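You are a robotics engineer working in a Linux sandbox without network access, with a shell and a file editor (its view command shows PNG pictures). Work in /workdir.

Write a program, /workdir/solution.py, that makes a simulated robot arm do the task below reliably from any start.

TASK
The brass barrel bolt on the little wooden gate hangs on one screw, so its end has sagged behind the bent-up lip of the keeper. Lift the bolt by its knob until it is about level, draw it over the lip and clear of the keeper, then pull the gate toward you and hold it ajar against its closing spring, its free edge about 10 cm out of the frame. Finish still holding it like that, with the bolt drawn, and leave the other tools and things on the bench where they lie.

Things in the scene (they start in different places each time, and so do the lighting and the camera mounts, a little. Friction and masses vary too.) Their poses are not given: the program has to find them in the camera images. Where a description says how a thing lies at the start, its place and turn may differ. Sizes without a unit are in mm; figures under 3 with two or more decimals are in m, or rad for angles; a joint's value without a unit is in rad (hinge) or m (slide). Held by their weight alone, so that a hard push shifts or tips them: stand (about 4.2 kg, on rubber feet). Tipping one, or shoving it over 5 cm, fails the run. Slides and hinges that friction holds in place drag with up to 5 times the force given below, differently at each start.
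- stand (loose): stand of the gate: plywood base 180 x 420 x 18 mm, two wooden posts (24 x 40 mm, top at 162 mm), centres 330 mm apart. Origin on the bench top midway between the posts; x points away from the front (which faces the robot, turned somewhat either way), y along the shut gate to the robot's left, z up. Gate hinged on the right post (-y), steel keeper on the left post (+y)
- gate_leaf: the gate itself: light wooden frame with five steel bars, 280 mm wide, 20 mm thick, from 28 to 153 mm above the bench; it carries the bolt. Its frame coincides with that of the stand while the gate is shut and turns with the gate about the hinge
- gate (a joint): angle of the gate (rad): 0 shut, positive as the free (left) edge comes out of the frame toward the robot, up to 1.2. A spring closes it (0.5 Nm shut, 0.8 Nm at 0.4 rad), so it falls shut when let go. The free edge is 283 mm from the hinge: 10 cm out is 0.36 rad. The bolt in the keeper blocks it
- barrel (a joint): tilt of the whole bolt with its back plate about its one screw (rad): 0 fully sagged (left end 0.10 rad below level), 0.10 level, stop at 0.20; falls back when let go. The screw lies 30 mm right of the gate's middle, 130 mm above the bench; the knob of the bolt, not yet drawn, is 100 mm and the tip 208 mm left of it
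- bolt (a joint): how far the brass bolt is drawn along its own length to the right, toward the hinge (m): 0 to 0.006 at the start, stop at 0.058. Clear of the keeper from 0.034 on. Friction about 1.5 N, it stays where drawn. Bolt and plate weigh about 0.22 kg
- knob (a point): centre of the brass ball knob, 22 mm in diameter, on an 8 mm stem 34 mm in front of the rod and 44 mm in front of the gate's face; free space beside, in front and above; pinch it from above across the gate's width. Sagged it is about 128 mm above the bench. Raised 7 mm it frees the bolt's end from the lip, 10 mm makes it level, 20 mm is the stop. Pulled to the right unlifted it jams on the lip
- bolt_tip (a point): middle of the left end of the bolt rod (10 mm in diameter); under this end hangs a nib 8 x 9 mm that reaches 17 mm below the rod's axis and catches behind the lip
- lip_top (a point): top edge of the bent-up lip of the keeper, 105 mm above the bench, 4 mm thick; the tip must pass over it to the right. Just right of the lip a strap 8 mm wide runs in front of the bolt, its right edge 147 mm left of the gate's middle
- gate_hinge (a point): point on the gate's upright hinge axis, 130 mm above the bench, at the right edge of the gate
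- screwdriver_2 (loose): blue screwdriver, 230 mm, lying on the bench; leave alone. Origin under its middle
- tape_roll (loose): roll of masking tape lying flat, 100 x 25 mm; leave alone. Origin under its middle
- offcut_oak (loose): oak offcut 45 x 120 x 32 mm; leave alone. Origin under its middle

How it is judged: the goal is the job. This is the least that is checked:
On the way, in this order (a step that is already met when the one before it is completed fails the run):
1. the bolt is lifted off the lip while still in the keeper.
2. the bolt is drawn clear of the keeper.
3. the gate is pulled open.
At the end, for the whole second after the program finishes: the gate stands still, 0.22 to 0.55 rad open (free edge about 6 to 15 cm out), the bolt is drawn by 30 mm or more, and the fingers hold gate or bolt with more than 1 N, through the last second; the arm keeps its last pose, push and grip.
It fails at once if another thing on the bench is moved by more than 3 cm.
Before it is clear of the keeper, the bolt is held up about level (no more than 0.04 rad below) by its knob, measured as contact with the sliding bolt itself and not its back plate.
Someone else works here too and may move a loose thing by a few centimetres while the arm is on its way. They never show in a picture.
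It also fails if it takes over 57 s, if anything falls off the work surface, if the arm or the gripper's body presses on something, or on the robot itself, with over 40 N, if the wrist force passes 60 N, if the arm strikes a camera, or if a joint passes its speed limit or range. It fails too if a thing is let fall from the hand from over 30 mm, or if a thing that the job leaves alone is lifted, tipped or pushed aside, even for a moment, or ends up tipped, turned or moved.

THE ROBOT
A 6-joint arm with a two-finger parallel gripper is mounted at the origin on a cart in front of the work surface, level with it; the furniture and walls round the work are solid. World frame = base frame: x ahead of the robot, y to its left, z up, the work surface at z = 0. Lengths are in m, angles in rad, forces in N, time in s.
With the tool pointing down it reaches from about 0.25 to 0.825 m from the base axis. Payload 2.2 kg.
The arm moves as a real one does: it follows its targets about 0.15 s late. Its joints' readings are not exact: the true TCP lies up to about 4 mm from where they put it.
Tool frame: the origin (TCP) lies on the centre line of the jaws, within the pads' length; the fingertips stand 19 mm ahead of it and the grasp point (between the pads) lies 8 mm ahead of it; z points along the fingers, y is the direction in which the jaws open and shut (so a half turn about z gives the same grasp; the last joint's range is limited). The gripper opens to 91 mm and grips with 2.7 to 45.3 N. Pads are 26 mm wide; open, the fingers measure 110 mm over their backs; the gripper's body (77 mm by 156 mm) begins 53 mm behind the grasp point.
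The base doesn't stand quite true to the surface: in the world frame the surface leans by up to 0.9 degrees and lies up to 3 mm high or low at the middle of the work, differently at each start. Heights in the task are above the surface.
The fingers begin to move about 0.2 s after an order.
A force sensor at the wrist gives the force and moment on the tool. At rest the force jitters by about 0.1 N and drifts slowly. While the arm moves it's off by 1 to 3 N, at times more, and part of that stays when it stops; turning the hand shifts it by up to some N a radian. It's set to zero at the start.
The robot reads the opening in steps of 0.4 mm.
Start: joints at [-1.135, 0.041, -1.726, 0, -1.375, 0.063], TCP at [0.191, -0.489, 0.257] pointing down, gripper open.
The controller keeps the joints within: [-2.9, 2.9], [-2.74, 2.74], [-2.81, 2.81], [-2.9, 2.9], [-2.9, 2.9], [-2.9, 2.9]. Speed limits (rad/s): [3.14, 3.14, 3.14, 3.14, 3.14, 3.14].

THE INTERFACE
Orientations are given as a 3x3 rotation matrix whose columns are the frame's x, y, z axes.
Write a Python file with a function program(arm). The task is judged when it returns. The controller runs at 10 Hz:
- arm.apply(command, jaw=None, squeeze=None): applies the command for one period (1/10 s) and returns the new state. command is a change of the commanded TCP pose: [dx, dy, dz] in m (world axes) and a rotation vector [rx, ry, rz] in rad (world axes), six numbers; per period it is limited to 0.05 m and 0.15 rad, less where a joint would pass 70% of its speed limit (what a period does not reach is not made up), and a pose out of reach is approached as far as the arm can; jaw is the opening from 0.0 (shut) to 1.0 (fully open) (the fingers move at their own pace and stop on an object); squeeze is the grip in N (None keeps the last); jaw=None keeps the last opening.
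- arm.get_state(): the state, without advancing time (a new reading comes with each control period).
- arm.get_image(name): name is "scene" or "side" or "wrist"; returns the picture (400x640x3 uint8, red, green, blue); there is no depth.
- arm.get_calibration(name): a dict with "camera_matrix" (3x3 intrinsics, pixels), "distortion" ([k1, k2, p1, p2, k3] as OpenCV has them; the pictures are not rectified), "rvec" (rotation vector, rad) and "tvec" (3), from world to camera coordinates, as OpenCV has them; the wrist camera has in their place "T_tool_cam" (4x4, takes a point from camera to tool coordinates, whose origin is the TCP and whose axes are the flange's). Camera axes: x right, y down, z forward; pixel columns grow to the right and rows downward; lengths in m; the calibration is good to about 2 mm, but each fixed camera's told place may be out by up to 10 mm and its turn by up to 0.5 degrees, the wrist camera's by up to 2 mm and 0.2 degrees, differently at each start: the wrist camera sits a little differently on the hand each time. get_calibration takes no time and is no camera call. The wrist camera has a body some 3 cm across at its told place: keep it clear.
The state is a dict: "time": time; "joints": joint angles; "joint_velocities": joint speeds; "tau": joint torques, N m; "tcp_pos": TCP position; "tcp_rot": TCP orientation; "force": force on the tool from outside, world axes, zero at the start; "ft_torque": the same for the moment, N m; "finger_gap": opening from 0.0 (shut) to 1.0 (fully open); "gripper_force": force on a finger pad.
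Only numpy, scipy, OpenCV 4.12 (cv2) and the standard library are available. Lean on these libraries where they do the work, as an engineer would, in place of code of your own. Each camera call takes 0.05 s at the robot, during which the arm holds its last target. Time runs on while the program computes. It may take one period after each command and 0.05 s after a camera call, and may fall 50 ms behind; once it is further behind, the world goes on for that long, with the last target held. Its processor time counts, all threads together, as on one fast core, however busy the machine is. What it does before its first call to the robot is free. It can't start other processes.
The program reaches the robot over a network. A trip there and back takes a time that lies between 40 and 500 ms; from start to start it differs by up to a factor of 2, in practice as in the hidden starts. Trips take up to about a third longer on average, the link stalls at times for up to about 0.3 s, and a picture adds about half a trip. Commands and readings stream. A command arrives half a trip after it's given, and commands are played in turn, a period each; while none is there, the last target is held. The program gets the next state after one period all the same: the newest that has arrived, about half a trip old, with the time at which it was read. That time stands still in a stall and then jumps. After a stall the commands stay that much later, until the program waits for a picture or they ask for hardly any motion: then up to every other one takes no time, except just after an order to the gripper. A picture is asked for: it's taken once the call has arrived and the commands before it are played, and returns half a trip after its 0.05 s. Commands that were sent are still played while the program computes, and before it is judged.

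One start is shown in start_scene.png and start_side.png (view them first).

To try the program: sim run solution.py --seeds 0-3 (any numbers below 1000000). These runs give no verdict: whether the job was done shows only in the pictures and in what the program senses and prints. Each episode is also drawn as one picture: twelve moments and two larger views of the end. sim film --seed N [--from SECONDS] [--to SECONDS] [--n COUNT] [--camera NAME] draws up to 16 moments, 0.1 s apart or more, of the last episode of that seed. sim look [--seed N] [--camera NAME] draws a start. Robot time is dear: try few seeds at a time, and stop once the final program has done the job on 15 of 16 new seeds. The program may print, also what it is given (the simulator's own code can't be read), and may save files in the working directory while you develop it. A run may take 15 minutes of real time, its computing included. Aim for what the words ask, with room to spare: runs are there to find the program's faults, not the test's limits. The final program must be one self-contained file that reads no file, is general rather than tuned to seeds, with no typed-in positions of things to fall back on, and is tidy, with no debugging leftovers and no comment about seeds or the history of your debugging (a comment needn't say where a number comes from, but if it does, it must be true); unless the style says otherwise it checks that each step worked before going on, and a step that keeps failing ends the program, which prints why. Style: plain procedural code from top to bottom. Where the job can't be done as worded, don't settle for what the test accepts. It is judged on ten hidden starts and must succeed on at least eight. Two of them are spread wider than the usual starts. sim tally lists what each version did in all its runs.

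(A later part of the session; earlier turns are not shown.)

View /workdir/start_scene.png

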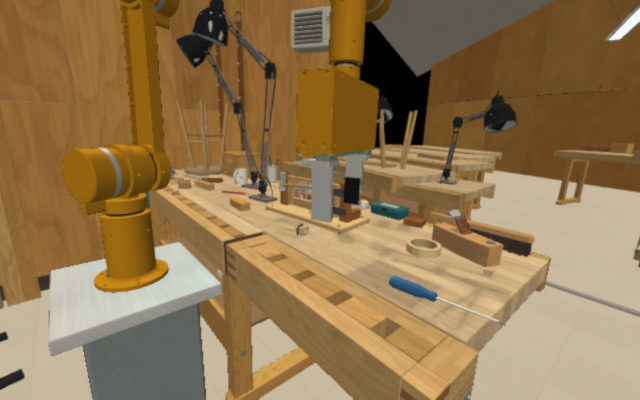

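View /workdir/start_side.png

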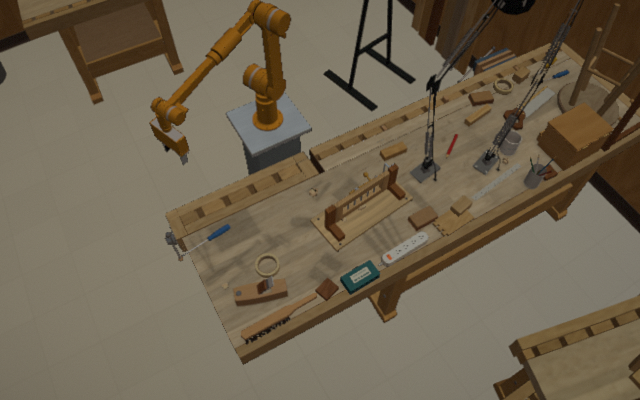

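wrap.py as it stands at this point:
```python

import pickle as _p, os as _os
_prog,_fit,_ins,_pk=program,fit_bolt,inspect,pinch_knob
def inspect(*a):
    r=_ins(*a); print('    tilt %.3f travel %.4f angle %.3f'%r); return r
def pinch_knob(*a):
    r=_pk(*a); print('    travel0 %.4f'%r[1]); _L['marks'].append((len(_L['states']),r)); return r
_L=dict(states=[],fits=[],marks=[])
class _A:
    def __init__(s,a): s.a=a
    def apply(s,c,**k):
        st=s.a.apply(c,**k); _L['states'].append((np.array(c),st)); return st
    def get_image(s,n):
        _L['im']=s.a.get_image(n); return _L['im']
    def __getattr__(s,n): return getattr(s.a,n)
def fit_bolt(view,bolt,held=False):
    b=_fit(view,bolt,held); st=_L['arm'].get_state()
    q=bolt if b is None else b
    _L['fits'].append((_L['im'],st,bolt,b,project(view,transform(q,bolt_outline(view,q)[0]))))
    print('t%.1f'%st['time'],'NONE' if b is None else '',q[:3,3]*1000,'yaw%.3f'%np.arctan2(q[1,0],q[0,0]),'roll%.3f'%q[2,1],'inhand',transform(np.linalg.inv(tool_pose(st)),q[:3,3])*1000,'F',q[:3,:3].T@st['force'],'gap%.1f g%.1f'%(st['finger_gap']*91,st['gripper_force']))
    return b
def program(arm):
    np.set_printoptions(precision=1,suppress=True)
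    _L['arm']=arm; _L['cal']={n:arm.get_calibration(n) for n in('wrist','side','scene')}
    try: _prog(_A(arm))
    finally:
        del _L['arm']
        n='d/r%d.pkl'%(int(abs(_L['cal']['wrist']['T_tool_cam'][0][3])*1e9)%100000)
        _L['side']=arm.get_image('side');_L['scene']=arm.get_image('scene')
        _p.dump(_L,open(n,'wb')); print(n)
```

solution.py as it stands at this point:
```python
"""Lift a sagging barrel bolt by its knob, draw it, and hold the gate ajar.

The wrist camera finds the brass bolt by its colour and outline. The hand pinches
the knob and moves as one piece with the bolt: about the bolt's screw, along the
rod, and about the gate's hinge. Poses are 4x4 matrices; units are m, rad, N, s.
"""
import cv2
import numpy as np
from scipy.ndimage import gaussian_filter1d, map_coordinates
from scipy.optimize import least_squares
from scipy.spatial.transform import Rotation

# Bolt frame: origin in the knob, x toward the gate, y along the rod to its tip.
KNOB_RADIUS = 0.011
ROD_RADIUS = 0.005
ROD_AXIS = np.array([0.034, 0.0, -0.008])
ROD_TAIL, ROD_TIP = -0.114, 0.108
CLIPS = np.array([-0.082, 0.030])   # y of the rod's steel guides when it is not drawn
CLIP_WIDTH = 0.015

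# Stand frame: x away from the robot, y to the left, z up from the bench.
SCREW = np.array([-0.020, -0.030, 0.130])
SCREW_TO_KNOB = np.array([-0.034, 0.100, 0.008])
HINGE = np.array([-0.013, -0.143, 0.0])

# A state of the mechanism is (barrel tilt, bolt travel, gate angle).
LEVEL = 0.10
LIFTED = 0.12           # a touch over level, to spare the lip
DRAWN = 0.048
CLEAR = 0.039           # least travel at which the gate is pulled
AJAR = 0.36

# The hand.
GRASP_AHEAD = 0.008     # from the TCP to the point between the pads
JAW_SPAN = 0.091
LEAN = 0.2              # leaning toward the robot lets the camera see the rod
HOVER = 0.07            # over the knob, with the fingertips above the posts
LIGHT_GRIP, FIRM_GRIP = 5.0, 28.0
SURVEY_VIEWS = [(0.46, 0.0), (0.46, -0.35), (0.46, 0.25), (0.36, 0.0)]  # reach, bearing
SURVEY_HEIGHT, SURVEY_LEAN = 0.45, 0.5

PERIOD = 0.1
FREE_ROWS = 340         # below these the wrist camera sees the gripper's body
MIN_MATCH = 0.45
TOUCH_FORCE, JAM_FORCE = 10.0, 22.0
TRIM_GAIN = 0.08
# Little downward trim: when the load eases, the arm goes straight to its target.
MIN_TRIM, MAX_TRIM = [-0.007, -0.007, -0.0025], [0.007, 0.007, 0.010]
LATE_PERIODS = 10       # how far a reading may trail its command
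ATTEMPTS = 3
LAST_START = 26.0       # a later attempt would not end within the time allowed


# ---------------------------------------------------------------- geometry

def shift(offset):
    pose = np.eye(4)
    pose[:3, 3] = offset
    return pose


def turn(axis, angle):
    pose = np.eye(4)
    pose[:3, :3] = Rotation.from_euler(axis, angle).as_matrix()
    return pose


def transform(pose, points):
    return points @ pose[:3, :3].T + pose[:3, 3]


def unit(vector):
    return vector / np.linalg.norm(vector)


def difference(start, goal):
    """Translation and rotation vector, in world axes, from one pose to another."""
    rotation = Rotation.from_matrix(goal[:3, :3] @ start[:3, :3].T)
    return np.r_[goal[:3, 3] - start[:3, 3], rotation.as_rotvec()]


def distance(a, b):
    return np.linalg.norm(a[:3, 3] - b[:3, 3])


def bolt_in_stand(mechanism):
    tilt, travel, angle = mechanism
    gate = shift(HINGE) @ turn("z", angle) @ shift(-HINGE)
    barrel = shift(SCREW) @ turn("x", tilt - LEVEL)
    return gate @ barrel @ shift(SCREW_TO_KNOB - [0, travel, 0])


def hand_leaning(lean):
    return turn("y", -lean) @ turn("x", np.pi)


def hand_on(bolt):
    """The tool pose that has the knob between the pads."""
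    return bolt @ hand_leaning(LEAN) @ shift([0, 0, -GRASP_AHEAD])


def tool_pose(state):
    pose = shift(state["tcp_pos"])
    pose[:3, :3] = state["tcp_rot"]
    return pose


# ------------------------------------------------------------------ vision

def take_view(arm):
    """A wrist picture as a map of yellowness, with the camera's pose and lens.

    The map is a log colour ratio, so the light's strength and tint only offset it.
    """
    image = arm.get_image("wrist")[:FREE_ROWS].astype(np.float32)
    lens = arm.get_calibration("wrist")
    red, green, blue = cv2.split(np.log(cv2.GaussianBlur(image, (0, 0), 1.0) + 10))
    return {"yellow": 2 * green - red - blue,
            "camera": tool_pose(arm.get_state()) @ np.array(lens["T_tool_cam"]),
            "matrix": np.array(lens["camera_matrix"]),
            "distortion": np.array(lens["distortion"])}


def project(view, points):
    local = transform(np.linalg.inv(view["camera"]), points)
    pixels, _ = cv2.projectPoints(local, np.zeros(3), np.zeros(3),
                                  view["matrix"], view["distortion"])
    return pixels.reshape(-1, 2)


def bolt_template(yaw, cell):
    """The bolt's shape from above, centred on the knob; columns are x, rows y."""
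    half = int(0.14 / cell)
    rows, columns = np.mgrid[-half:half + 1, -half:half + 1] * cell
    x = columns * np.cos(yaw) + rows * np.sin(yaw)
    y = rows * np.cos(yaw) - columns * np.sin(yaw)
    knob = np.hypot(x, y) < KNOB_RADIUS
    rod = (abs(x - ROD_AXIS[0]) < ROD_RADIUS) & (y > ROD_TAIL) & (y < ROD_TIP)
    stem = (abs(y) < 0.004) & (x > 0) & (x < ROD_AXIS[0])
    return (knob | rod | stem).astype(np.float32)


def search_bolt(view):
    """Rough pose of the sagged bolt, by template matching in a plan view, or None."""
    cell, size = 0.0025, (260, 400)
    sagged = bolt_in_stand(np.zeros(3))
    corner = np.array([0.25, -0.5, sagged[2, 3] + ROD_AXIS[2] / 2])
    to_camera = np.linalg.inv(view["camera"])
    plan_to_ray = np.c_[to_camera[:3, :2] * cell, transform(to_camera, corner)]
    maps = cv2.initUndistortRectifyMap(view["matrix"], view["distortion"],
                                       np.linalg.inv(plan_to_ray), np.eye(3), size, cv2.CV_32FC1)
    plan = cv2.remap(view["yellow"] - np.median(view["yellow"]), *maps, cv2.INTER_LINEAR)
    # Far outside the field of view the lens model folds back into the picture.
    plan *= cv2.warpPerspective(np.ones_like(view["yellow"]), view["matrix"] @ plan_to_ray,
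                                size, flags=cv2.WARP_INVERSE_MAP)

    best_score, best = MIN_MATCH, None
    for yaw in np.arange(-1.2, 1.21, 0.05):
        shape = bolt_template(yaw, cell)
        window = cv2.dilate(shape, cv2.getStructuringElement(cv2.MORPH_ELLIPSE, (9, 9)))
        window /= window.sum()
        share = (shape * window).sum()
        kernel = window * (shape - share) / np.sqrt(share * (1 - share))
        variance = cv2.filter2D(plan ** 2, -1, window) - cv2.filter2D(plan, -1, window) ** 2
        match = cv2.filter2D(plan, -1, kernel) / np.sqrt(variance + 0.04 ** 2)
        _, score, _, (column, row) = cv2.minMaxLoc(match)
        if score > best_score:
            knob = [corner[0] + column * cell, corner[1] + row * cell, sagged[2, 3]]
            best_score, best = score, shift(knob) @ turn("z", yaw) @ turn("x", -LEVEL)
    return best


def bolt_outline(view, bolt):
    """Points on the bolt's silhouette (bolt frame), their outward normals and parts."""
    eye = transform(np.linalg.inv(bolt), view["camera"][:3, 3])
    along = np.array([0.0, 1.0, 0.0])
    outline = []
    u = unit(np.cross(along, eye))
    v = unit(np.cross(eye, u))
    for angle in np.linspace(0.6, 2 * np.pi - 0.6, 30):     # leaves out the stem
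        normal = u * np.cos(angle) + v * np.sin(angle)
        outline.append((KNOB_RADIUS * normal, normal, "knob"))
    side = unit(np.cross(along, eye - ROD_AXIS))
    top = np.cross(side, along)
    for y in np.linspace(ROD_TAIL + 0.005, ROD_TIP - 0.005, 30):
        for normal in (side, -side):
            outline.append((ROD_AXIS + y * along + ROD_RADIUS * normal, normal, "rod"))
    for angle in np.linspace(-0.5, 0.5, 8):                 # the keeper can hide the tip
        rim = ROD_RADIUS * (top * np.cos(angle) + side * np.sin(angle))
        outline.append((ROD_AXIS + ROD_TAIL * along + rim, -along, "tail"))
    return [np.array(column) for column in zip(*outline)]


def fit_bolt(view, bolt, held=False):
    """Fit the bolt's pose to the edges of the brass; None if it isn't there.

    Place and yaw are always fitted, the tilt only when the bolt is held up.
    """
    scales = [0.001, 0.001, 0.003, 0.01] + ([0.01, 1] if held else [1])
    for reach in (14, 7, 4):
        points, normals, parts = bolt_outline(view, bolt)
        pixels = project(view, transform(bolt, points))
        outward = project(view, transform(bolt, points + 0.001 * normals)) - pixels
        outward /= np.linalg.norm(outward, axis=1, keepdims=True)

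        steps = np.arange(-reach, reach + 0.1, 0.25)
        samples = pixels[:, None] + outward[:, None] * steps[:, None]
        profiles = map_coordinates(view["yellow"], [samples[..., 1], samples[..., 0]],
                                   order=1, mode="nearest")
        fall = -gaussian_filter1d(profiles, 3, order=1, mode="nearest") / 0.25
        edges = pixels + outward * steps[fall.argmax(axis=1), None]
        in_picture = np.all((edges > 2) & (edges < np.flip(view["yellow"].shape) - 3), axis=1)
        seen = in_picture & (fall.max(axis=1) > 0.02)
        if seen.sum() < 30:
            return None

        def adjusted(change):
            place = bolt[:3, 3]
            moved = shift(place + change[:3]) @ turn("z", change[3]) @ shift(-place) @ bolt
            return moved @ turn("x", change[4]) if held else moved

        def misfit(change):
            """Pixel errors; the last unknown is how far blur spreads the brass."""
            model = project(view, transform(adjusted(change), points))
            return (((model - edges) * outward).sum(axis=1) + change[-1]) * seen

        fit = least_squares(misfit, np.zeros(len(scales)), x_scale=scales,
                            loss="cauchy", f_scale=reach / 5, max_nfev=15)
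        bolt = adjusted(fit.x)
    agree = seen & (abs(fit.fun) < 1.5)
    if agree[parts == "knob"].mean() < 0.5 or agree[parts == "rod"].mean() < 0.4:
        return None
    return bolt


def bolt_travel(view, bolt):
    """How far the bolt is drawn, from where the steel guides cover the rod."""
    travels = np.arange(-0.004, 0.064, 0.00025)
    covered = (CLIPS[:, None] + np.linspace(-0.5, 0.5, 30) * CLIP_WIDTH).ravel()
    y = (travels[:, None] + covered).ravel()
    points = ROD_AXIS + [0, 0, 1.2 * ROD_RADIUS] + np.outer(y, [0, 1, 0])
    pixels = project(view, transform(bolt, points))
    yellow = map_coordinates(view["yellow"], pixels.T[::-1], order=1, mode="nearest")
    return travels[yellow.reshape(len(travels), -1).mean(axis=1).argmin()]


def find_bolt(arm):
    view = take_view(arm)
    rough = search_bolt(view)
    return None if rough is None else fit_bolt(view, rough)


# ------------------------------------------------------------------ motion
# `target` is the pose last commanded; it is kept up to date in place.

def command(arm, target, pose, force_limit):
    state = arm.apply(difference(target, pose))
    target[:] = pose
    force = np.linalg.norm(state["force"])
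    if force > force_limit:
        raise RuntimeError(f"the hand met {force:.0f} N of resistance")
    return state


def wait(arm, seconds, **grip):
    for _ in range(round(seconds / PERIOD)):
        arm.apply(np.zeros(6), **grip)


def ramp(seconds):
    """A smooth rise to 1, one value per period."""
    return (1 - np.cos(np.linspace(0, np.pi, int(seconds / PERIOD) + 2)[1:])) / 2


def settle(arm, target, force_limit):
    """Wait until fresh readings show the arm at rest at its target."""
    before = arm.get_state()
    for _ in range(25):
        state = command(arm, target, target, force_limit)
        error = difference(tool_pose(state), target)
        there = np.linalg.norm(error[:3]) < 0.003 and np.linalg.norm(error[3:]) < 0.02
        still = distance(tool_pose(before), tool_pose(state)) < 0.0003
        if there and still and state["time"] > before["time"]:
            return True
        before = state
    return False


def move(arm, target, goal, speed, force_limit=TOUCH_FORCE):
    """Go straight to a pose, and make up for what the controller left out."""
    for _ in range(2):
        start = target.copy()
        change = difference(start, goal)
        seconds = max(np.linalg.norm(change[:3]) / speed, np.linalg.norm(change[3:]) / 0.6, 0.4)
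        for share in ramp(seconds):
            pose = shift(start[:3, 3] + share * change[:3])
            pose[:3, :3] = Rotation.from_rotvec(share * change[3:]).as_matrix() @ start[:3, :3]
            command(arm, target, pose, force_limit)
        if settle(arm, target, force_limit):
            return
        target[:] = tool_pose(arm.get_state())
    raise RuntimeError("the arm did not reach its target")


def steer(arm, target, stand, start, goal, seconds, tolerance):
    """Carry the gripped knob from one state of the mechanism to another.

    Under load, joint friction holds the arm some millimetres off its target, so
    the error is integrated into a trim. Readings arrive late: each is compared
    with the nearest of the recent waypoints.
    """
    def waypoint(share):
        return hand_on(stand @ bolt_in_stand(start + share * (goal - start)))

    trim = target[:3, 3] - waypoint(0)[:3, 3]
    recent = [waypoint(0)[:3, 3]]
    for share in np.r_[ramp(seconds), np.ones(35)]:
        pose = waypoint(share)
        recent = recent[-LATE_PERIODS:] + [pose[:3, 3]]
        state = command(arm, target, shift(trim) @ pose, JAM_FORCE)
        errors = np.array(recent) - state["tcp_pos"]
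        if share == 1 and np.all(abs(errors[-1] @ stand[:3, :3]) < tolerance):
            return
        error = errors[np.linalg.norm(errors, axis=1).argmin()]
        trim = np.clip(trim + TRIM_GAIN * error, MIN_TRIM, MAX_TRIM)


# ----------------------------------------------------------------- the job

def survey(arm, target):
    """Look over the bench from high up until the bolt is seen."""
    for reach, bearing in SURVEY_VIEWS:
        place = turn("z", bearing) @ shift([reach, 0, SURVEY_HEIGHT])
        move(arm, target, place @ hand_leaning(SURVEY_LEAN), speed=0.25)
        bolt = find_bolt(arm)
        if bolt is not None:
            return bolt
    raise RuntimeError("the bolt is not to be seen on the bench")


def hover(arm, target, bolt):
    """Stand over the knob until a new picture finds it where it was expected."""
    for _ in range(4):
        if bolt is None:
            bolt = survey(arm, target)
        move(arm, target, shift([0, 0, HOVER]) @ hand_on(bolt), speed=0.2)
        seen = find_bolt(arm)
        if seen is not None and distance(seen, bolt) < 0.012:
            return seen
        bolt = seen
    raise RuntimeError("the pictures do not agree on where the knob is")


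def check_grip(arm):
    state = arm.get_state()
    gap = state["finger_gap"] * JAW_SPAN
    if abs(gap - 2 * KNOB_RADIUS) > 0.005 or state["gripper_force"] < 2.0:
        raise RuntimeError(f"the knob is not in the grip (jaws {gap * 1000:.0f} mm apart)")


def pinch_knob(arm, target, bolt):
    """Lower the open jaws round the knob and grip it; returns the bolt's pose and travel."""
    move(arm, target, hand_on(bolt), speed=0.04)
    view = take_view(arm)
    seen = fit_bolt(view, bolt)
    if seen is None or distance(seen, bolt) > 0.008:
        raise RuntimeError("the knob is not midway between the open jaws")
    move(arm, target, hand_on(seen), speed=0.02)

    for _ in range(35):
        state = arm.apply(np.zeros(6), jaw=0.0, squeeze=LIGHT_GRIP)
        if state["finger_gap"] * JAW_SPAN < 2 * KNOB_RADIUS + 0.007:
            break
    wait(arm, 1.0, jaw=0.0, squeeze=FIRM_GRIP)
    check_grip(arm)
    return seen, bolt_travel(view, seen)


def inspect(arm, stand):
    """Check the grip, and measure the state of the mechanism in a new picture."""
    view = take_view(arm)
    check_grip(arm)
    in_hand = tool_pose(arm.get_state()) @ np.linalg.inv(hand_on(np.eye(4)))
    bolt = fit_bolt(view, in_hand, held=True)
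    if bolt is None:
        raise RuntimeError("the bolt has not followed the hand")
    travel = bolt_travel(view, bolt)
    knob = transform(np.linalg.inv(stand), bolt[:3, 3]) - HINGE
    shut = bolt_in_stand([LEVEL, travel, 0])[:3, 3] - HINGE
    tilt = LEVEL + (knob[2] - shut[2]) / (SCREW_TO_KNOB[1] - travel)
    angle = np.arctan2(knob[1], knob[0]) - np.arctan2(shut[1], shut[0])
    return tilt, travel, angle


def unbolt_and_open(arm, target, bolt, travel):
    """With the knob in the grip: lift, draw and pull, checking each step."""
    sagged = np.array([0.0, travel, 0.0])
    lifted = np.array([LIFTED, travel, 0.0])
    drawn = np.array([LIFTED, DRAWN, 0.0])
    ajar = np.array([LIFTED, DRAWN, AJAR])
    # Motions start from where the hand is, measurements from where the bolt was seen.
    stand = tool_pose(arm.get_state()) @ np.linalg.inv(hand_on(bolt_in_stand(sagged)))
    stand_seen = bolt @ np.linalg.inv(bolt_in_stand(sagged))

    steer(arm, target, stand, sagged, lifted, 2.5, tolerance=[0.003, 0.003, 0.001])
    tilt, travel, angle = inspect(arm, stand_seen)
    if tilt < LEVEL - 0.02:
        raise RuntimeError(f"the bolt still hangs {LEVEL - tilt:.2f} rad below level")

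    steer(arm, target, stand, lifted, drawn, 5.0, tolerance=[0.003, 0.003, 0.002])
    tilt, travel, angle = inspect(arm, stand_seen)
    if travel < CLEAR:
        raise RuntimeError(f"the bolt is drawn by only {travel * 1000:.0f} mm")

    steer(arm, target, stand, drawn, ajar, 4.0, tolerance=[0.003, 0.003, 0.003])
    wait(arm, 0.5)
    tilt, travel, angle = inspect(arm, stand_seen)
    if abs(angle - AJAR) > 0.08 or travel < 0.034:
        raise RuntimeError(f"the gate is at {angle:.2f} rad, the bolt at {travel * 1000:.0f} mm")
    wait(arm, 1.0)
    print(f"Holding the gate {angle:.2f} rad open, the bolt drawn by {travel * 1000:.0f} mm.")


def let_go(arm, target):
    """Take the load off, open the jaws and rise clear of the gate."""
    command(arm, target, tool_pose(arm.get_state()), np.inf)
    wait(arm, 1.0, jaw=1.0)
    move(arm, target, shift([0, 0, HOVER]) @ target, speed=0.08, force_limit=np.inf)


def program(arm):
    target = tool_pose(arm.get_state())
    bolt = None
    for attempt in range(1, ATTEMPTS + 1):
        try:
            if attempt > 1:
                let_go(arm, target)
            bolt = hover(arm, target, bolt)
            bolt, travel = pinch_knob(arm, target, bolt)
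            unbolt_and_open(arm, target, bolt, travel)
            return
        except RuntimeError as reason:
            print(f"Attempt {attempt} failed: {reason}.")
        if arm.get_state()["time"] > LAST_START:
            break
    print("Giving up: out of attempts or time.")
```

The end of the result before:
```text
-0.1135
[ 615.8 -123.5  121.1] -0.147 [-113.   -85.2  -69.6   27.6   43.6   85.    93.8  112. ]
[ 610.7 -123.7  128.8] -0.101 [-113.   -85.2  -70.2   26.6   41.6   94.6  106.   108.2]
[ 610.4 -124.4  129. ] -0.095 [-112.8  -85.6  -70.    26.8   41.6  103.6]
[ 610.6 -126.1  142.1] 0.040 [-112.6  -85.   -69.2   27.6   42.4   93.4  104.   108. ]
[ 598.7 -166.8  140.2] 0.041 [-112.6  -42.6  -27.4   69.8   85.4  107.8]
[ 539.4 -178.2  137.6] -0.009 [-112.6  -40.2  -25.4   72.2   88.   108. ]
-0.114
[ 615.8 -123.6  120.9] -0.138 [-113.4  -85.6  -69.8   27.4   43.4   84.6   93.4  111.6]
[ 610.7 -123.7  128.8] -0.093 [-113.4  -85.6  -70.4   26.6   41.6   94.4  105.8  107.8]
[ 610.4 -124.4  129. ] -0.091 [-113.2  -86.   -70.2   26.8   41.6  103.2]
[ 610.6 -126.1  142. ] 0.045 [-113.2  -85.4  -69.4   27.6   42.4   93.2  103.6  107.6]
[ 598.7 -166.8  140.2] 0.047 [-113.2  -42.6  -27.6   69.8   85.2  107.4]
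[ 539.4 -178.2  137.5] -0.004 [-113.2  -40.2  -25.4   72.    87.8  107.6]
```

```bash
cd /workdir; python3 - <<'E'
s=open('solution.py').read()
s=s.replace("-0.114, 0.108","-0.1133, 0.108")
s=s.replace("""    with the nearest of the recent waypoints.
""","""    with the nearest of the recent waypoints. Ends within `tolerance` (stand axes)
    of the goal or a few seconds late; the caller checks what came of it.
""")
s=s.replace("""travel < 0.034:
""","""travel < 0.034:
        steer(arm, target, stand, ajar, drawn, 2.0, tolerance=[0.005, 0.005, 0.005])
""").replace("    wait(arm, 1.0)\n    print","    wait(arm, 1.5)\n    print")
open('solution.py','w').write(s)
w=open('wrap.py').read()
w=w.replace("        del _L['arm']\n","""        del _L['arm']
        if _L['marks']:
            i,(b,tr)=_L['marks'][-1];H=np.linalg.inv(hand_on(np.eye(4)))
            S=np.linalg.inv(tool_pose(_L['states'][i-1][1])@H@np.linalg.inv(bolt_in_stand([0,tr,0])))
            K=np.array([(S@tool_pose(s)@H)[:3,3] for c,s in _L['states'][i-1:]]);T=0.070-K[:,1];A=.1+(K[:,2]-.138)/(.1-T)
            m=(T>.009)&(T<.037)
            if m.any(): print('DRAW tilt %.3f..%.3f x %.1f..%.1f'%(A[m].min(),A[m].max(),K[m,0].min()*1e3+54,K[m,0].max()*1e3+54),'last sec mm %.2f'%(np.ptp(K[-10:],axis=0).max()*1e3))
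""")
open('wrap.py','w').write(w)
E
cat solution.py wrap.py > dbg.py; sim run dbg.py --seeds 1-4
```

```text
seed 1: ran (30.71 s, 4.72 s of it while the program computed)
  peaks (forces smoothed over 0.04 s; joint_speed as a share of its limit): {'wrist_N': 1.47, 'joint_speed': 0.3}
  printed:
    t4.4 NONE [822.5 265.  128. ] yaw0.000 roll-0.100 inhand [ 162.6 -265.1  457.4] F [-0.3  1.8  0.6] gap91.0 g0.0
    t13.2 NONE [475.  117.5 128. ] yaw0.750 roll-0.100 inhand [ -54.5 -117.6  338.4] F [0.8 1.  0.7] gap91.0 g0.0
    Attempt 1 failed: the bolt is not to be seen on the bench.
    t18.8 NONE [822.5 265.  128. ] yaw0.000 roll-0.100 inhand [ 162.7 -265.3  457.1] F [-0.   1.4  0.8] gap91.0 g0.0
    t28.0 NONE [475.  117.5 128. ] yaw0.750 roll-0.100 inhand [ -54.5 -117.9  338.3] F [1.1 0.9 0.6] gap91.0 g0.0
    Attempt 2 failed: the bolt is not to be seen on the bench.
    Giving up: out of attempts or time.
    d/r60542.pkl
seed 2: ran (40.94 s, 2.37 s of it while the program computed)
  peaks (forces smoothed over 0.04 s; joint_speed as a share of its limit): {'wrist_N': 9.09, 'joint_speed': 0.3}; upsets: ['stand was moved 19 mm at 8.7 s']
  printed:
    t4.2  [515.6  73.9 135.5] yaw0.093 roll-0.100 inhand [-102.9  -74.3  303.2] F [0.  0.2 0.2] gap91.0 g0.0
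    t7.6  [515.4  74.  128.2] yaw0.096 roll-0.100 inhand [-15.9  -8.2  84.1] F [-0.   0.3 -0.1] gap91.0 g0.0
    t10.8 NONE [515.4  74.  128.2] yaw0.096 roll-0.100 inhand [-0.3 -0.2  8.8] F [-0.   0.4 -0.2] gap91.0 g0.0
    Attempt 1 failed: the knob is not midway between the open jaws.
    t15.1  [532.   65.  127.9] yaw0.094 roll-0.100 inhand [-0.   2.6 82.6] F [-0.1  0.3  0.1] gap91.0 g0.0
    t17.4  [532.2  65.  128.1] yaw0.095 roll-0.100 inhand [-14.   -7.3  76.9] F [-0.1  0.5  0.1] gap91.0 g0.0
    t20.3  [531.9  64.4 127. ] yaw0.095 roll-0.100 inhand [-0.9 -0.   9.8] F [-0.3  0.5 -0. ] gap91.0 g0.0
        travel0 0.0028
    t26.2  [532.3  63.5 138.8] yaw0.095 roll0.021 inhand [-0.1  0.5  8.6] F [-0.2 -0.5 -2.6] gap20.7 g28.0
        tilt 0.121 travel 0.0033 angle -0.001
    t31.9  [535.9  18.  136.6] yaw0.098 roll0.007 inhand [-0.   0.5  8.5] F [3.6 2.4 3.1] gap20.7 g28.0
        tilt 0.098 travel 0.0488 angle 0.003
    t37.0  [484.2 -11.8 137.8] yaw0.455 roll0.029 inhand [0.1 0.5 8.7] F [ 5.  -0.9 -6.4] gap20.7 g28.0
        tilt 0.120 travel 0.0468 angle 0.361
    Holding the gate 0.36 rad open, the bolt drawn by 47 mm.
    DRAW tilt 0.125..0.129 x 0.2..0.4 last sec mm 0.03
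    d/r60610.pkl
seed 3: ran (32.68 s, 1.77 s of it while the program computed)
  peaks (forces smoothed over 0.04 s; joint_speed as a share of its limit): {'wrist_N': 7.42, 'joint_speed': 0.3}; upsets: ['stand was moved 25 mm at 5.3 s']
  printed:
    t4.1  [525.7 -21.8 131.8] yaw0.228 roll-0.100 inhand [-95.9  21.6 311.3] F [-0.6 -0.1 -0.5] gap91.0 g0.0
    t7.1  [514.4  -2.6 128.8] yaw0.226 roll-0.100 inhand [-20.9 -28.8  76.6] F [-0.7  0.3 -0.1] gap91.0 g0.0
    t9.4  [513.2  -2.4 127.2] yaw0.227 roll-0.100 inhand [-15.9  -8.1  78.3] F [-0.7 -0.  -0.7] gap91.0 g0.0
    t12.3  [513.   -3.  126.2] yaw0.226 roll-0.100 inhand [-0.8  0.1  9.8] F [-0.8  0.2 -0.6] gap91.0 g0.0
        travel0 -0.0002
    t18.1  [513.3  -3.6 137.7] yaw0.227 roll0.014 inhand [-0.3  0.4  9.3] F [-2.   0.7 -2.8] gap20.7 g28.0
        tilt 0.114 travel -0.0002 angle -0.000
    t23.7  [524.  -51.6 136.1] yaw0.229 roll0.008 inhand [-0.2  0.4  9.6] F [ 2.   2.2 -1.6] gap20.7 g28.0
        tilt 0.097 travel 0.0488 angle 0.002
    t28.8  [475.7 -87.5 136. ] yaw0.588 roll0.012 inhand [-0.1  0.5  9.7] F [ 4.6 -2.  -4.2] gap20.7 g28.0
        tilt 0.094 travel 0.0468 angle 0.362
    Holding the gate 0.36 rad open, the bolt drawn by 47 mm.
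    DRAW tilt 0.120..0.122 x 0.0..0.3 last sec mm 0.02
    d/r60816.pkl
seed 4: ran (30.62 s, 1.22 s of it while the program computed)
  peaks (forces smoothed over 0.04 s; joint_speed as a share of its limit): {'wrist_N': 7.19, 'joint_speed': 0.3}
  printed:
    t4.0  [637.3  66.  136.2] yaw-0.287 roll-0.100 inhand [  4.1 -66.3 361. ] F [1.1 0.1 0.2] gap91.0 g0.0
    t7.4  [639.2  64.7 128.9] yaw-0.288 roll-0.100 inhand [-13.6  -7.3  84.5] F [ 1.3 -0.1  0.3] gap91.0 g0.0
    t10.4  [639.2  64.  127.9] yaw-0.289 roll-0.100 inhand [-0.5  0.2  9.9] F [ 1.3 -0.   0.1] gap91.0 g0.0
        travel0 0.0030
    t16.2  [638.9  62.9 138.6] yaw-0.289 roll0.012 inhand [-0.5  0.4  9.6] F [ 1.3  3.7 -2.5] gap20.7 g28.0
        tilt 0.110 travel 0.0038 angle -0.000
    t21.8  [626.   19.6 137.5] yaw-0.289 roll0.001 inhand [-0.4  0.4  9.4] F [-0.1  4.2  1.7] gap20.7 g28.0
        tilt 0.098 travel 0.0490 angle 0.000
    t26.8  [566.   11.6 138. ] yaw0.072 roll-0.003 inhand [-0.3  0.4  9.4] F [ 7.3 -4.2  0.7] gap20.7 g28.0
        tilt 0.107 travel 0.0483 angle 0.361
    Holding the gate 0.36 rad open, the bolt drawn by 48 mm.
    DRAW tilt 0.120..0.121 x -0.0..0.0 last sec mm 0.02
    d/r60394.pkl
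seed 1 drawn, picture: /workdir/pics/film_8_1.png
seed 2 drawn, picture: /workdir/pics/film_8_2.png
seed 3 drawn, picture: /workdir/pics/film_8_3.png
seed 4 drawn, picture: /workdir/pics/film_8_4.png
4 run
```

```bash
cd /workdir; cat > t4.py <<'E'
from solution import *
import pickle,sys
class A:
    def __init__(s,im,st): s.im,s.st=im,st
    def get_image(s,n): return s.im
    def get_state(s): return s.st
    def get_calibration(s,n): return L['cal'][n]
R=[]
for f,idx in (('d/r60542.pkl',(0,1)),('d/r60610.pkl',(0,2))):
  L=pickle.load(open(f,'rb'))
  for i in idx:
    im,st,b0,b,px=L['fits'][i];v=take_view(A(im,st));y=v['yellow'];im=im[:340,:,::-1].copy()
    for p in px[::2]: cv2.circle(im,tuple(int(round(q)) for q in p),0,(0,0,255),-1)
    R.append(np.hstack([im,cv2.cvtColor(np.clip((y-np.median(y))*500+80,0,255).astype('u1'),8)]))
cv2.imwrite('m.png',np.vstack(R))
E
python3 t4.py
```

View /workdir/m.png

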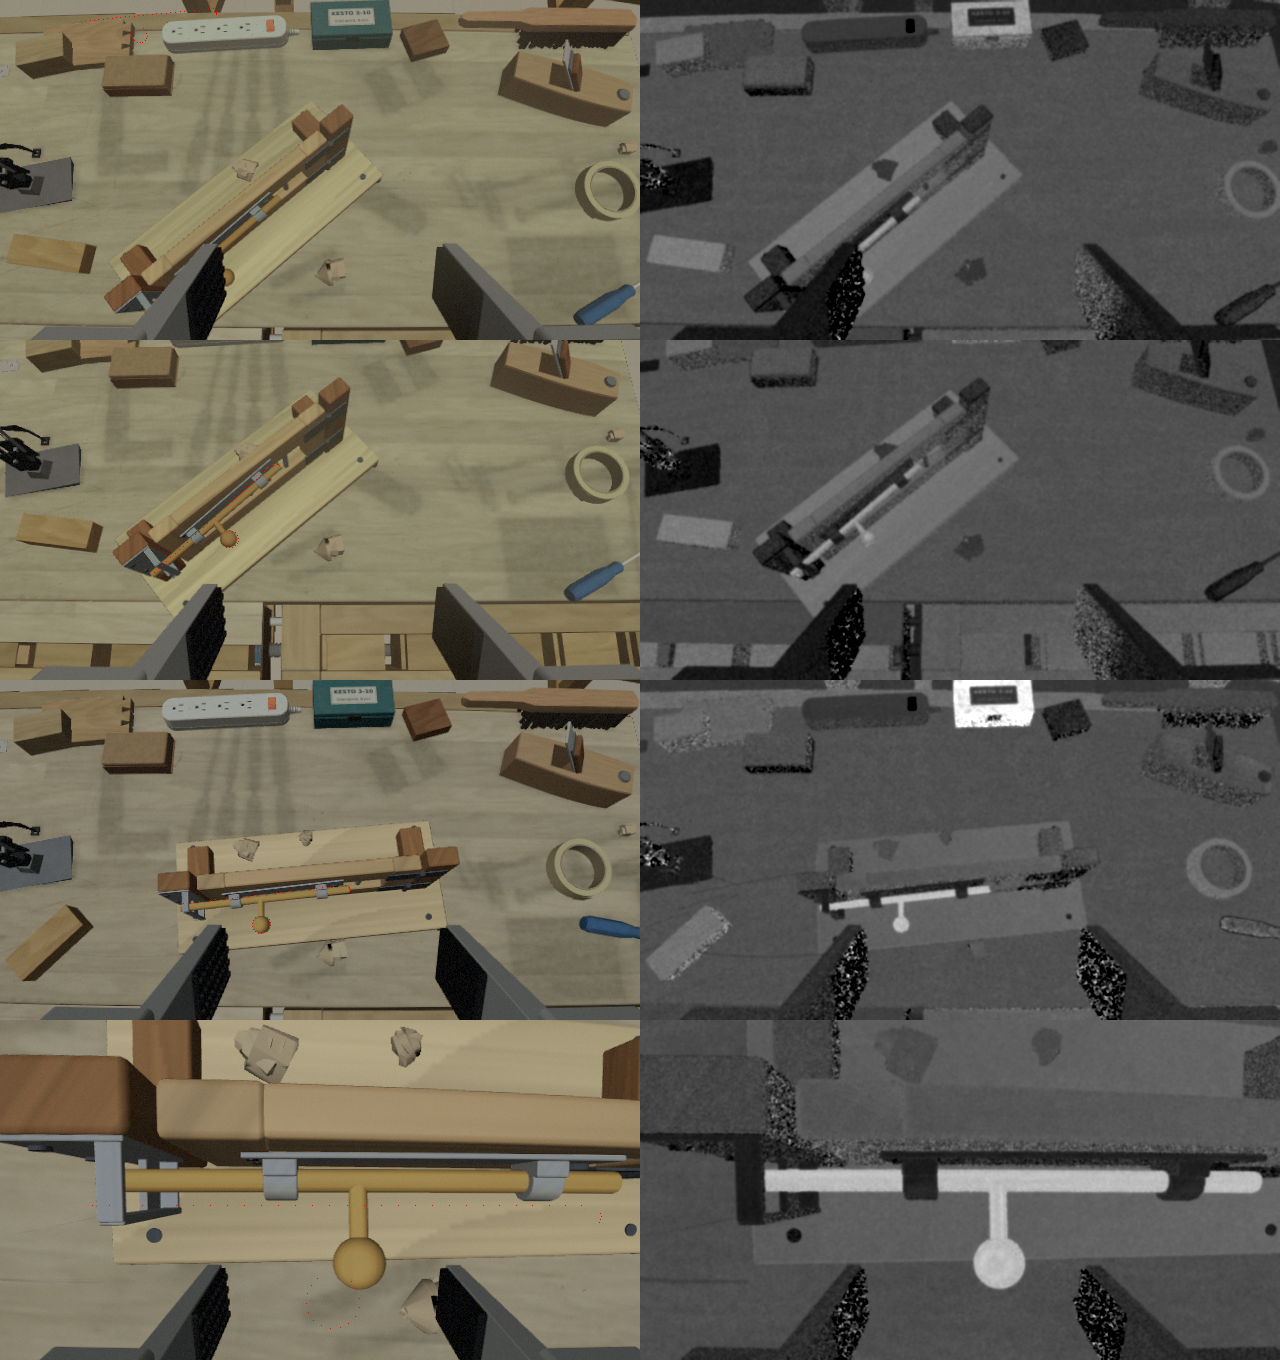

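```bash
cd /workdir; python3 - <<'E'
s=open('solution.py').read()
s=s.replace("[(0.46, 0.0), (0.46, -0.35), (0.46, 0.25), (0.36, 0.0)]","[(0.35, 0.0), (0.44, -0.3), (0.44, 0.25), (0.28, 0.0)]").replace("= 0.45, 0.5\n","= 0.47, 0.5\n")
a=s.index("def take_view");b=s.index('            "camera":')
s=s[:a]+'''def take_view(arm):
    """A wrist picture as two log colour ratios, with the camera's pose and lens.

    The ratios, red/green and green/blue, ignore shading; tinted light only offsets them.
    """
    image = arm.get_image("wrist")[:FREE_ROWS].astype(np.float32)
    lens = arm.get_calibration("wrist")
    red, green, blue = cv2.split(np.log(cv2.GaussianBlur(image, (0, 0), 1.0) + 10))
    return {"red": red - green,
            "yellow": green - blue,
'''+s[b:]
s=s.replace('''def bolt_template(''','''def colours_at(view, pixels):
    return np.stack([map_coordinates(view[name], [pixels[..., 1], pixels[..., 0]],
                                     order=1, mode="nearest")
                     for name in ("red", "yellow")], axis=-1)


def unlike_brass(view, bolt, pixels):
    """How far the colour at the pixels is from that of the knob's middle."""
    middle = project(view, bolt[None, :3, 3]) + np.mgrid[-3:4, -3:4].reshape(2, -1).T
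    brass = np.median(colours_at(view, middle), axis=0)
    return np.linalg.norm(colours_at(view, pixels) - brass, axis=-1)


def bolt_template(''')
s=s.replace('''        profiles = map_coordinates(view["yellow"], [samples[..., 1], samples[..., 0]],
                                   order=1, mode="nearest")
        fall = -gaussian_filter1d(profiles, 3, order=1, mode="nearest") / 0.25
''','''        profiles = unlike_brass(view, bolt, samples)
        rise = gaussian_filter1d(profiles, 3, order=1, mode="nearest") / 0.25
''').replace("fall.argmax","rise.argmax").replace("fall.max","rise.max")
s=s.replace('''    pixels = project(view, transform(bolt, points))
    yellow = map_coordinates(view["yellow"], pixels.T[::-1], order=1, mode="nearest")
    return travels[yellow.reshape(len(travels), -1).mean(axis=1).argmin()]''','''    steel = unlike_brass(view, bolt, project(view, transform(bolt, points)))
    return travels[steel.reshape(len(travels), -1).mean(axis=1).argmax()]''')
s=s.replace('''    plan = cv2.remap(view["yellow"] - np.median(view["yellow"]), *maps, cv2.INTER_LINEAR)''','''    brassy = view["yellow"] - REDDISH * view["red"]
    plan = cv2.remap(brassy - np.median(brassy), *maps, cv2.INTER_LINEAR)''').replace('np.ones_like(view["yellow"])','np.ones_like(brassy)')
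s=s.replace("MIN_MATCH = 0.45\n","MIN_MATCH = 0.3         # least correlation with the bolt's template\nREDDISH = 0.3           # how much red counts against brass: the wood is redder\n")
open('solution.py','w').write(s)
E
cat > t5.py <<'E'
import pickle,glob
src=open('solution.py').read().replace("    best_score, best = MIN_MATCH, None","    best_score, best = MIN_MATCH, None; M[:]=[]").replace("        _, score, _,","        M.append(match)\n        _, score, _,")
M=[];exec(src)
np.set_printoptions(precision=1,suppress=True,linewidth=200)
class A:
    def __init__(s,im,st): s.im,s.st=im,st
    def get_image(s,n): return s.im
    def get_state(s): return s.st
    def get_calibration(s,n): return L['cal'][n]
for f in sorted(glob.glob('d/r*')):
  L=pickle.load(open(f,'rb'));print(f)
  for im,st,b0,b,px in L['fits']:
    v=take_view(A(im,st));o='';held=st['finger_gap']<.5
    if st['tcp_pos'][2]>.17:
      for REDDISH in (0,.6,1,.3):
        b0=search_bolt(v);m=np.max(M,0);_,sc,_,p=cv2.minMaxLoc(m);cv2.circle(m,p,5,0,-1);o+=' %.2f/%.2f'%(sc,m.max())
    q=fit_bolt(v,b0,held)
    print('  ',None if b is None else b[:3,3]*1e3,None if q is None else (q[:3,3]*1e3,'%.3f %.4f'%(q[2,1],bolt_travel(v,q)),colours_at(v,project(v,q[None,:3,3]))[0]*100),o)
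E
python3 t5.py
```

```text
d/r60394.pkl
   [637.3  66.  136.2] (array([637.4,  66.1, 135.8]), '-0.100 0.0033', array([13.4, 47.9], dtype=float32))  0.53/0.51 0.58/0.49 0.61/0.53 0.55/0.47
   [639.2  64.7 128.9] (array([639.1,  64.7, 128. ]), '-0.100 0.0030', array([13.3, 46.8], dtype=float32))  0.51/0.42 0.53/0.44 0.53/0.44 0.52/0.43
   [639.2  64.  127.9] (array([639.2,  64. , 127.7]), '-0.100 0.0030', array([13.3, 46.6], dtype=float32)) 
   [638.9  62.9 138.6] (array([638.9,  62.8, 138.6]), '0.014 0.0038', array([13.6, 48.3], dtype=float32)) 
   [626.   19.6 137.5] (array([626. ,  19.6, 137.4]), '0.002 0.0490', array([13.8, 47.8], dtype=float32)) 
   [566.   11.6 138. ] (array([566. ,  11.6, 138.1]), '-0.000 0.0483', array([14. , 48.3], dtype=float32)) 
d/r60433.pkl
   [ 613.  -121.5  128.2] (array([ 612. , -120.8,  131.1]), '-0.100 0.0045', array([14. , 49.2], dtype=float32))  0.57/0.50 0.65/0.56 0.69/0.59 0.61/0.52
   [ 610.7 -123.7  128.7] (array([ 610.7, -123.6,  129.3]), '-0.100 0.0040', array([14.5, 50. ], dtype=float32))  0.54/0.43 0.59/0.48 0.63/0.51 0.56/0.45
   [ 610.3 -124.4  128. ] (array([ 610.4, -124.4,  128.8]), '-0.100 0.0040', array([13.6, 50.8], dtype=float32)) 
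   [ 610.5 -125.8  139.4] (array([ 610.6, -126.1,  142.2]), '0.039 0.0050', array([14.7, 50.5], dtype=float32)) 
   [ 598.5 -166.6  137.4] (array([ 598.7, -166.8,  140.2]), '0.040 0.0473', array([15.1, 51.8], dtype=float32)) 
   [ 539.5 -178.3  139. ] (array([ 539.4, -178.3,  137.6]), '-0.010 0.0498', array([14. , 51.2], dtype=float32)) 
d/r60542.pkl
   None None  0.47/0.41 0.45/0.43 0.45/0.45 0.43/0.42
   None (array([474.4, 118.6, 132.7]), '-0.100 0.0013', array([17.6, 49. ], dtype=float32))  0.51/0.45 0.53/0.48 0.50/0.47 0.52/0.46
   None None  0.47/0.41 0.45/0.42 0.45/0.45 0.43/0.41
   None (array([474.6, 118. , 132.5]), '-0.100 0.0013', array([18.1, 49. ], dtype=float32))  0.52/0.45 0.53/0.48 0.51/0.46 0.53/0.46
d/r60610.pkl
   [515.6  73.9 135.5] (array([515.9,  74.1, 134.1]), '-0.100 0.0033', array([16.2, 49.5], dtype=float32))  0.58/0.50 0.60/0.51 0.60/0.51 0.59/0.51
   [515.4  74.  128.2] (array([515.4,  74. , 127.9]), '-0.100 0.0030', array([15.7, 48.4], dtype=float32))  0.57/0.45 0.59/0.48 0.60/0.49 0.58/0.46
   None None 
   [532.   65.  127.9] (array([532. ,  65. , 127.6]), '-0.100 0.0028', array([15.5, 47.7], dtype=float32))  0.58/0.47 0.60/0.50 0.62/0.51 0.59/0.48
   [532.2  65.  128.1] (array([532.2,  65. , 127.7]), '-0.100 0.0028', array([15.9, 48.1], dtype=float32))  0.57/0.44 0.60/0.46 0.61/0.48 0.59/0.45
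   [531.9  64.4 127. ] (array([531.9,  64.3, 126.8]), '-0.100 0.0028', array([15.3, 48.2], dtype=float32)) 
   [532.3  63.5 138.8] (array([532.3,  63.4, 138.7]), '0.022 0.0033', array([15.5, 49.5], dtype=float32)) 
   [535.9  18.  136.6] (array([535.9,  17.9, 136.5]), '0.007 0.0488', array([15.8, 49.1], dtype=float32)) 
   [484.2 -11.8 137.8] (array([484.1, -11.9, 137.6]), '0.028 0.0468', array([15.4, 49.2], dtype=float32)) 
d/r60816.pkl
   [525.7 -21.8 131.8] (array([525.9, -21.7, 131.3]), '-0.100 0.0000', array([15.7, 49.8], dtype=float32))  0.56/0.49 0.58/0.51 0.59/0.51 0.57/0.50
   [514.4  -2.6 128.8] (array([515.1,  -2.6, 129.3]), '-0.100 0.0000', array([15.1, 50. ], dtype=float32))  0.51/0.40 0.54/0.42 0.56/0.44 0.52/0.41
   [513.2  -2.4 127.2] (array([513.2,  -2.4, 127. ]), '-0.100 0.0000', array([16.4, 50.2], dtype=float32))  0.49/0.39 0.52/0.41 0.54/0.43 0.51/0.40
   [513.   -3.  126.2] (array([513. ,  -3. , 126.3]), '-0.100 -0.0002', array([14.6, 50.1], dtype=float32)) 
   [513.3  -3.6 137.7] (array([513.3,  -3.6, 137.8]), '0.015 -0.0002', array([15. , 49.8], dtype=float32)) 
   [524.  -51.6 136.1] (array([524. , -51.6, 136.2]), '0.009 0.0490', array([15.3, 50.5], dtype=float32)) 
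   [475.7 -87.5 136. ] (array([475.7, -87.5, 136. ]), '0.012 0.0468', array([15.2, 49.5], dtype=float32))
```

```bash
cd /workdir; python3 - <<'E'
s=open('solution.py').read()
a=s.index("def bolt_template");b=s.index("def search_bolt")
s=s[:a]+'''def correlate(plan, shape):
    """Normalised correlation of a plan view with a shape and a narrow margin round it."""
    shape = shape.astype(np.float32)
    window = cv2.dilate(shape, cv2.getStructuringElement(cv2.MORPH_ELLIPSE, (7, 7)))
    window /= window.sum()
    share = (shape * window).sum()
    kernel = window * (shape - share) / np.sqrt(share * (1 - share))
    variance = cv2.filter2D(plan ** 2, -1, window) - cv2.filter2D(plan, -1, window) ** 2
    return cv2.filter2D(plan, -1, kernel) / np.sqrt(variance + 0.04 ** 2)


'''+s[b:]
s=s.replace('"""Rough pose of the sagged bolt, by template matching in a plan view, or None."""','"""Likely poses of the sagged bolt, best first: a ball beside a rod in a plan view."""')
a=s.index("    best_score, best = MIN");b=s.index("def bolt_outline")
s=s[:a]+'''    y, x = np.mgrid[-54:55, -54:55] * cell
    ball = correlate(plan, np.hypot(x, y) < KNOB_RADIUS)
    yaws = np.arange(-1.2, 1.21, 0.05)
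    rods = []
    for yaw in yaws:
        across = x * np.cos(yaw) + y * np.sin(yaw) - ROD_AXIS[0]
        along = y * np.cos(yaw) - x * np.sin(yaw)
        rod = (abs(across) < ROD_RADIUS) & (along > ROD_TAIL) & (along < ROD_TIP)
        rods.append(correlate(plan, rod))
    match = np.maximum(ball, 0) * np.max(rods, axis=0)
    best_yaw = yaws[np.argmax(rods, axis=0)]

    poses = []
    while len(poses) < 4 and match.max() > MIN_MATCH:
        column, row = cv2.minMaxLoc(match)[3]
        knob = [corner[0] + column * cell, corner[1] + row * cell, sagged[2, 3]]
        poses.append(shift(knob) @ turn("z", best_yaw[row, column]) @ turn("x", -LEVEL))
        cv2.circle(match, (column, row), 5, 0, cv2.FILLED)
    return poses


'''+s[b:]
s=s.replace('''    rough = search_bolt(view)
    return None if rough is None else fit_bolt(view, rough)''','''    for rough in search_bolt(view):
        bolt = fit_bolt(view, rough)
        if bolt is not None and distance(bolt, rough) < 0.03:
            return bolt
    return None''')
s=s.replace("MIN_MATCH = 0.3         # least correlation with the bolt's template","MIN_MATCH = 0.15        # least product of the ball's and the rod's correlations")
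open('solution.py','w').write(s)
t=open('t5.py').read()
t=t.replace(t.split('\n')[1],"src=open('solution.py').read().replace('    poses = []','    poses = [];M[:]=[match.copy()]')")
t=t.replace("(0,.6,1,.3)","(.6,.3)").replace("    q=fit_bolt(v,b0,held)","      q=find_bolt(A(im,st));o+=str([fit_bolt(v,c) is not None for c in b0])\n    else: continue")
open('t5.py','w').write(t)
E
python3 t5.py
```

```text
d/r60394.pkl
   [637.3  66.  136.2] (array([637.4,  66.1, 135.8]), '-0.100 0.0033', array([13.4, 47.9], dtype=float32))  0.36/0.13 0.35/0.13[True]
   [639.2  64.7 128.9] (array([639.1,  64.7, 128. ]), '-0.100 0.0030', array([13.3, 46.8], dtype=float32))  0.35/0.10 0.35/0.10[True]
d/r60433.pkl
   [ 613.  -121.5  128.2] (array([ 612. , -120.8,  131.1]), '-0.100 0.0045', array([14. , 49.2], dtype=float32))  0.40/0.10 0.38/0.12[True]
   [ 610.7 -123.7  128.7] (array([ 610.7, -123.6,  129.3]), '-0.100 0.0040', array([14.5, 50. ], dtype=float32))  0.41/0.11 0.39/0.11[True]
d/r60542.pkl
   None None  0.12/0.11 0.13/0.13[]
   None (array([474.3, 118.5, 133. ]), '-0.100 0.0015', array([17.6, 49. ], dtype=float32))  0.26/0.08 0.29/0.10[True]
   None None  0.12/0.12 0.12/0.12[]
   None (array([474.6, 118. , 132.5]), '-0.100 0.0013', array([18.1, 49. ], dtype=float32))  0.27/0.08 0.29/0.10[True]
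d/r60610.pkl
   [515.6  73.9 135.5] (array([515.9,  74.1, 134.2]), '-0.100 0.0033', array([16.2, 49.5], dtype=float32))  0.40/0.11 0.40/0.12[True]
   [515.4  74.  128.2] (array([515.4,  74. , 127.9]), '-0.100 0.0030', array([15.7, 48.4], dtype=float32))  0.41/0.09 0.42/0.10[True]
   [532.   65.  127.9] (array([532. ,  65. , 127.6]), '-0.100 0.0028', array([15.5, 47.7], dtype=float32))  0.45/0.08 0.45/0.08[True]
   [532.2  65.  128.1] (array([532.2,  65. , 127.7]), '-0.100 0.0028', array([15.9, 48.1], dtype=float32))  0.44/0.09 0.44/0.10[True]
d/r60816.pkl
   [525.7 -21.8 131.8] (array([525.9, -21.7, 131.3]), '-0.100 0.0000', array([15.7, 49.8], dtype=float32))  0.39/0.14 0.39/0.14[True]
   [514.4  -2.6 128.8] (array([515.1,  -2.6, 129.3]), '-0.100 0.0000', array([15.1, 50. ], dtype=float32))  0.37/0.08 0.36/0.08[True]
   [513.2  -2.4 127.2] (array([513.2,  -2.4, 127. ]), '-0.100 0.0000', array([16.4, 50.2], dtype=float32))  0.35/0.09 0.34/0.09[True]
```

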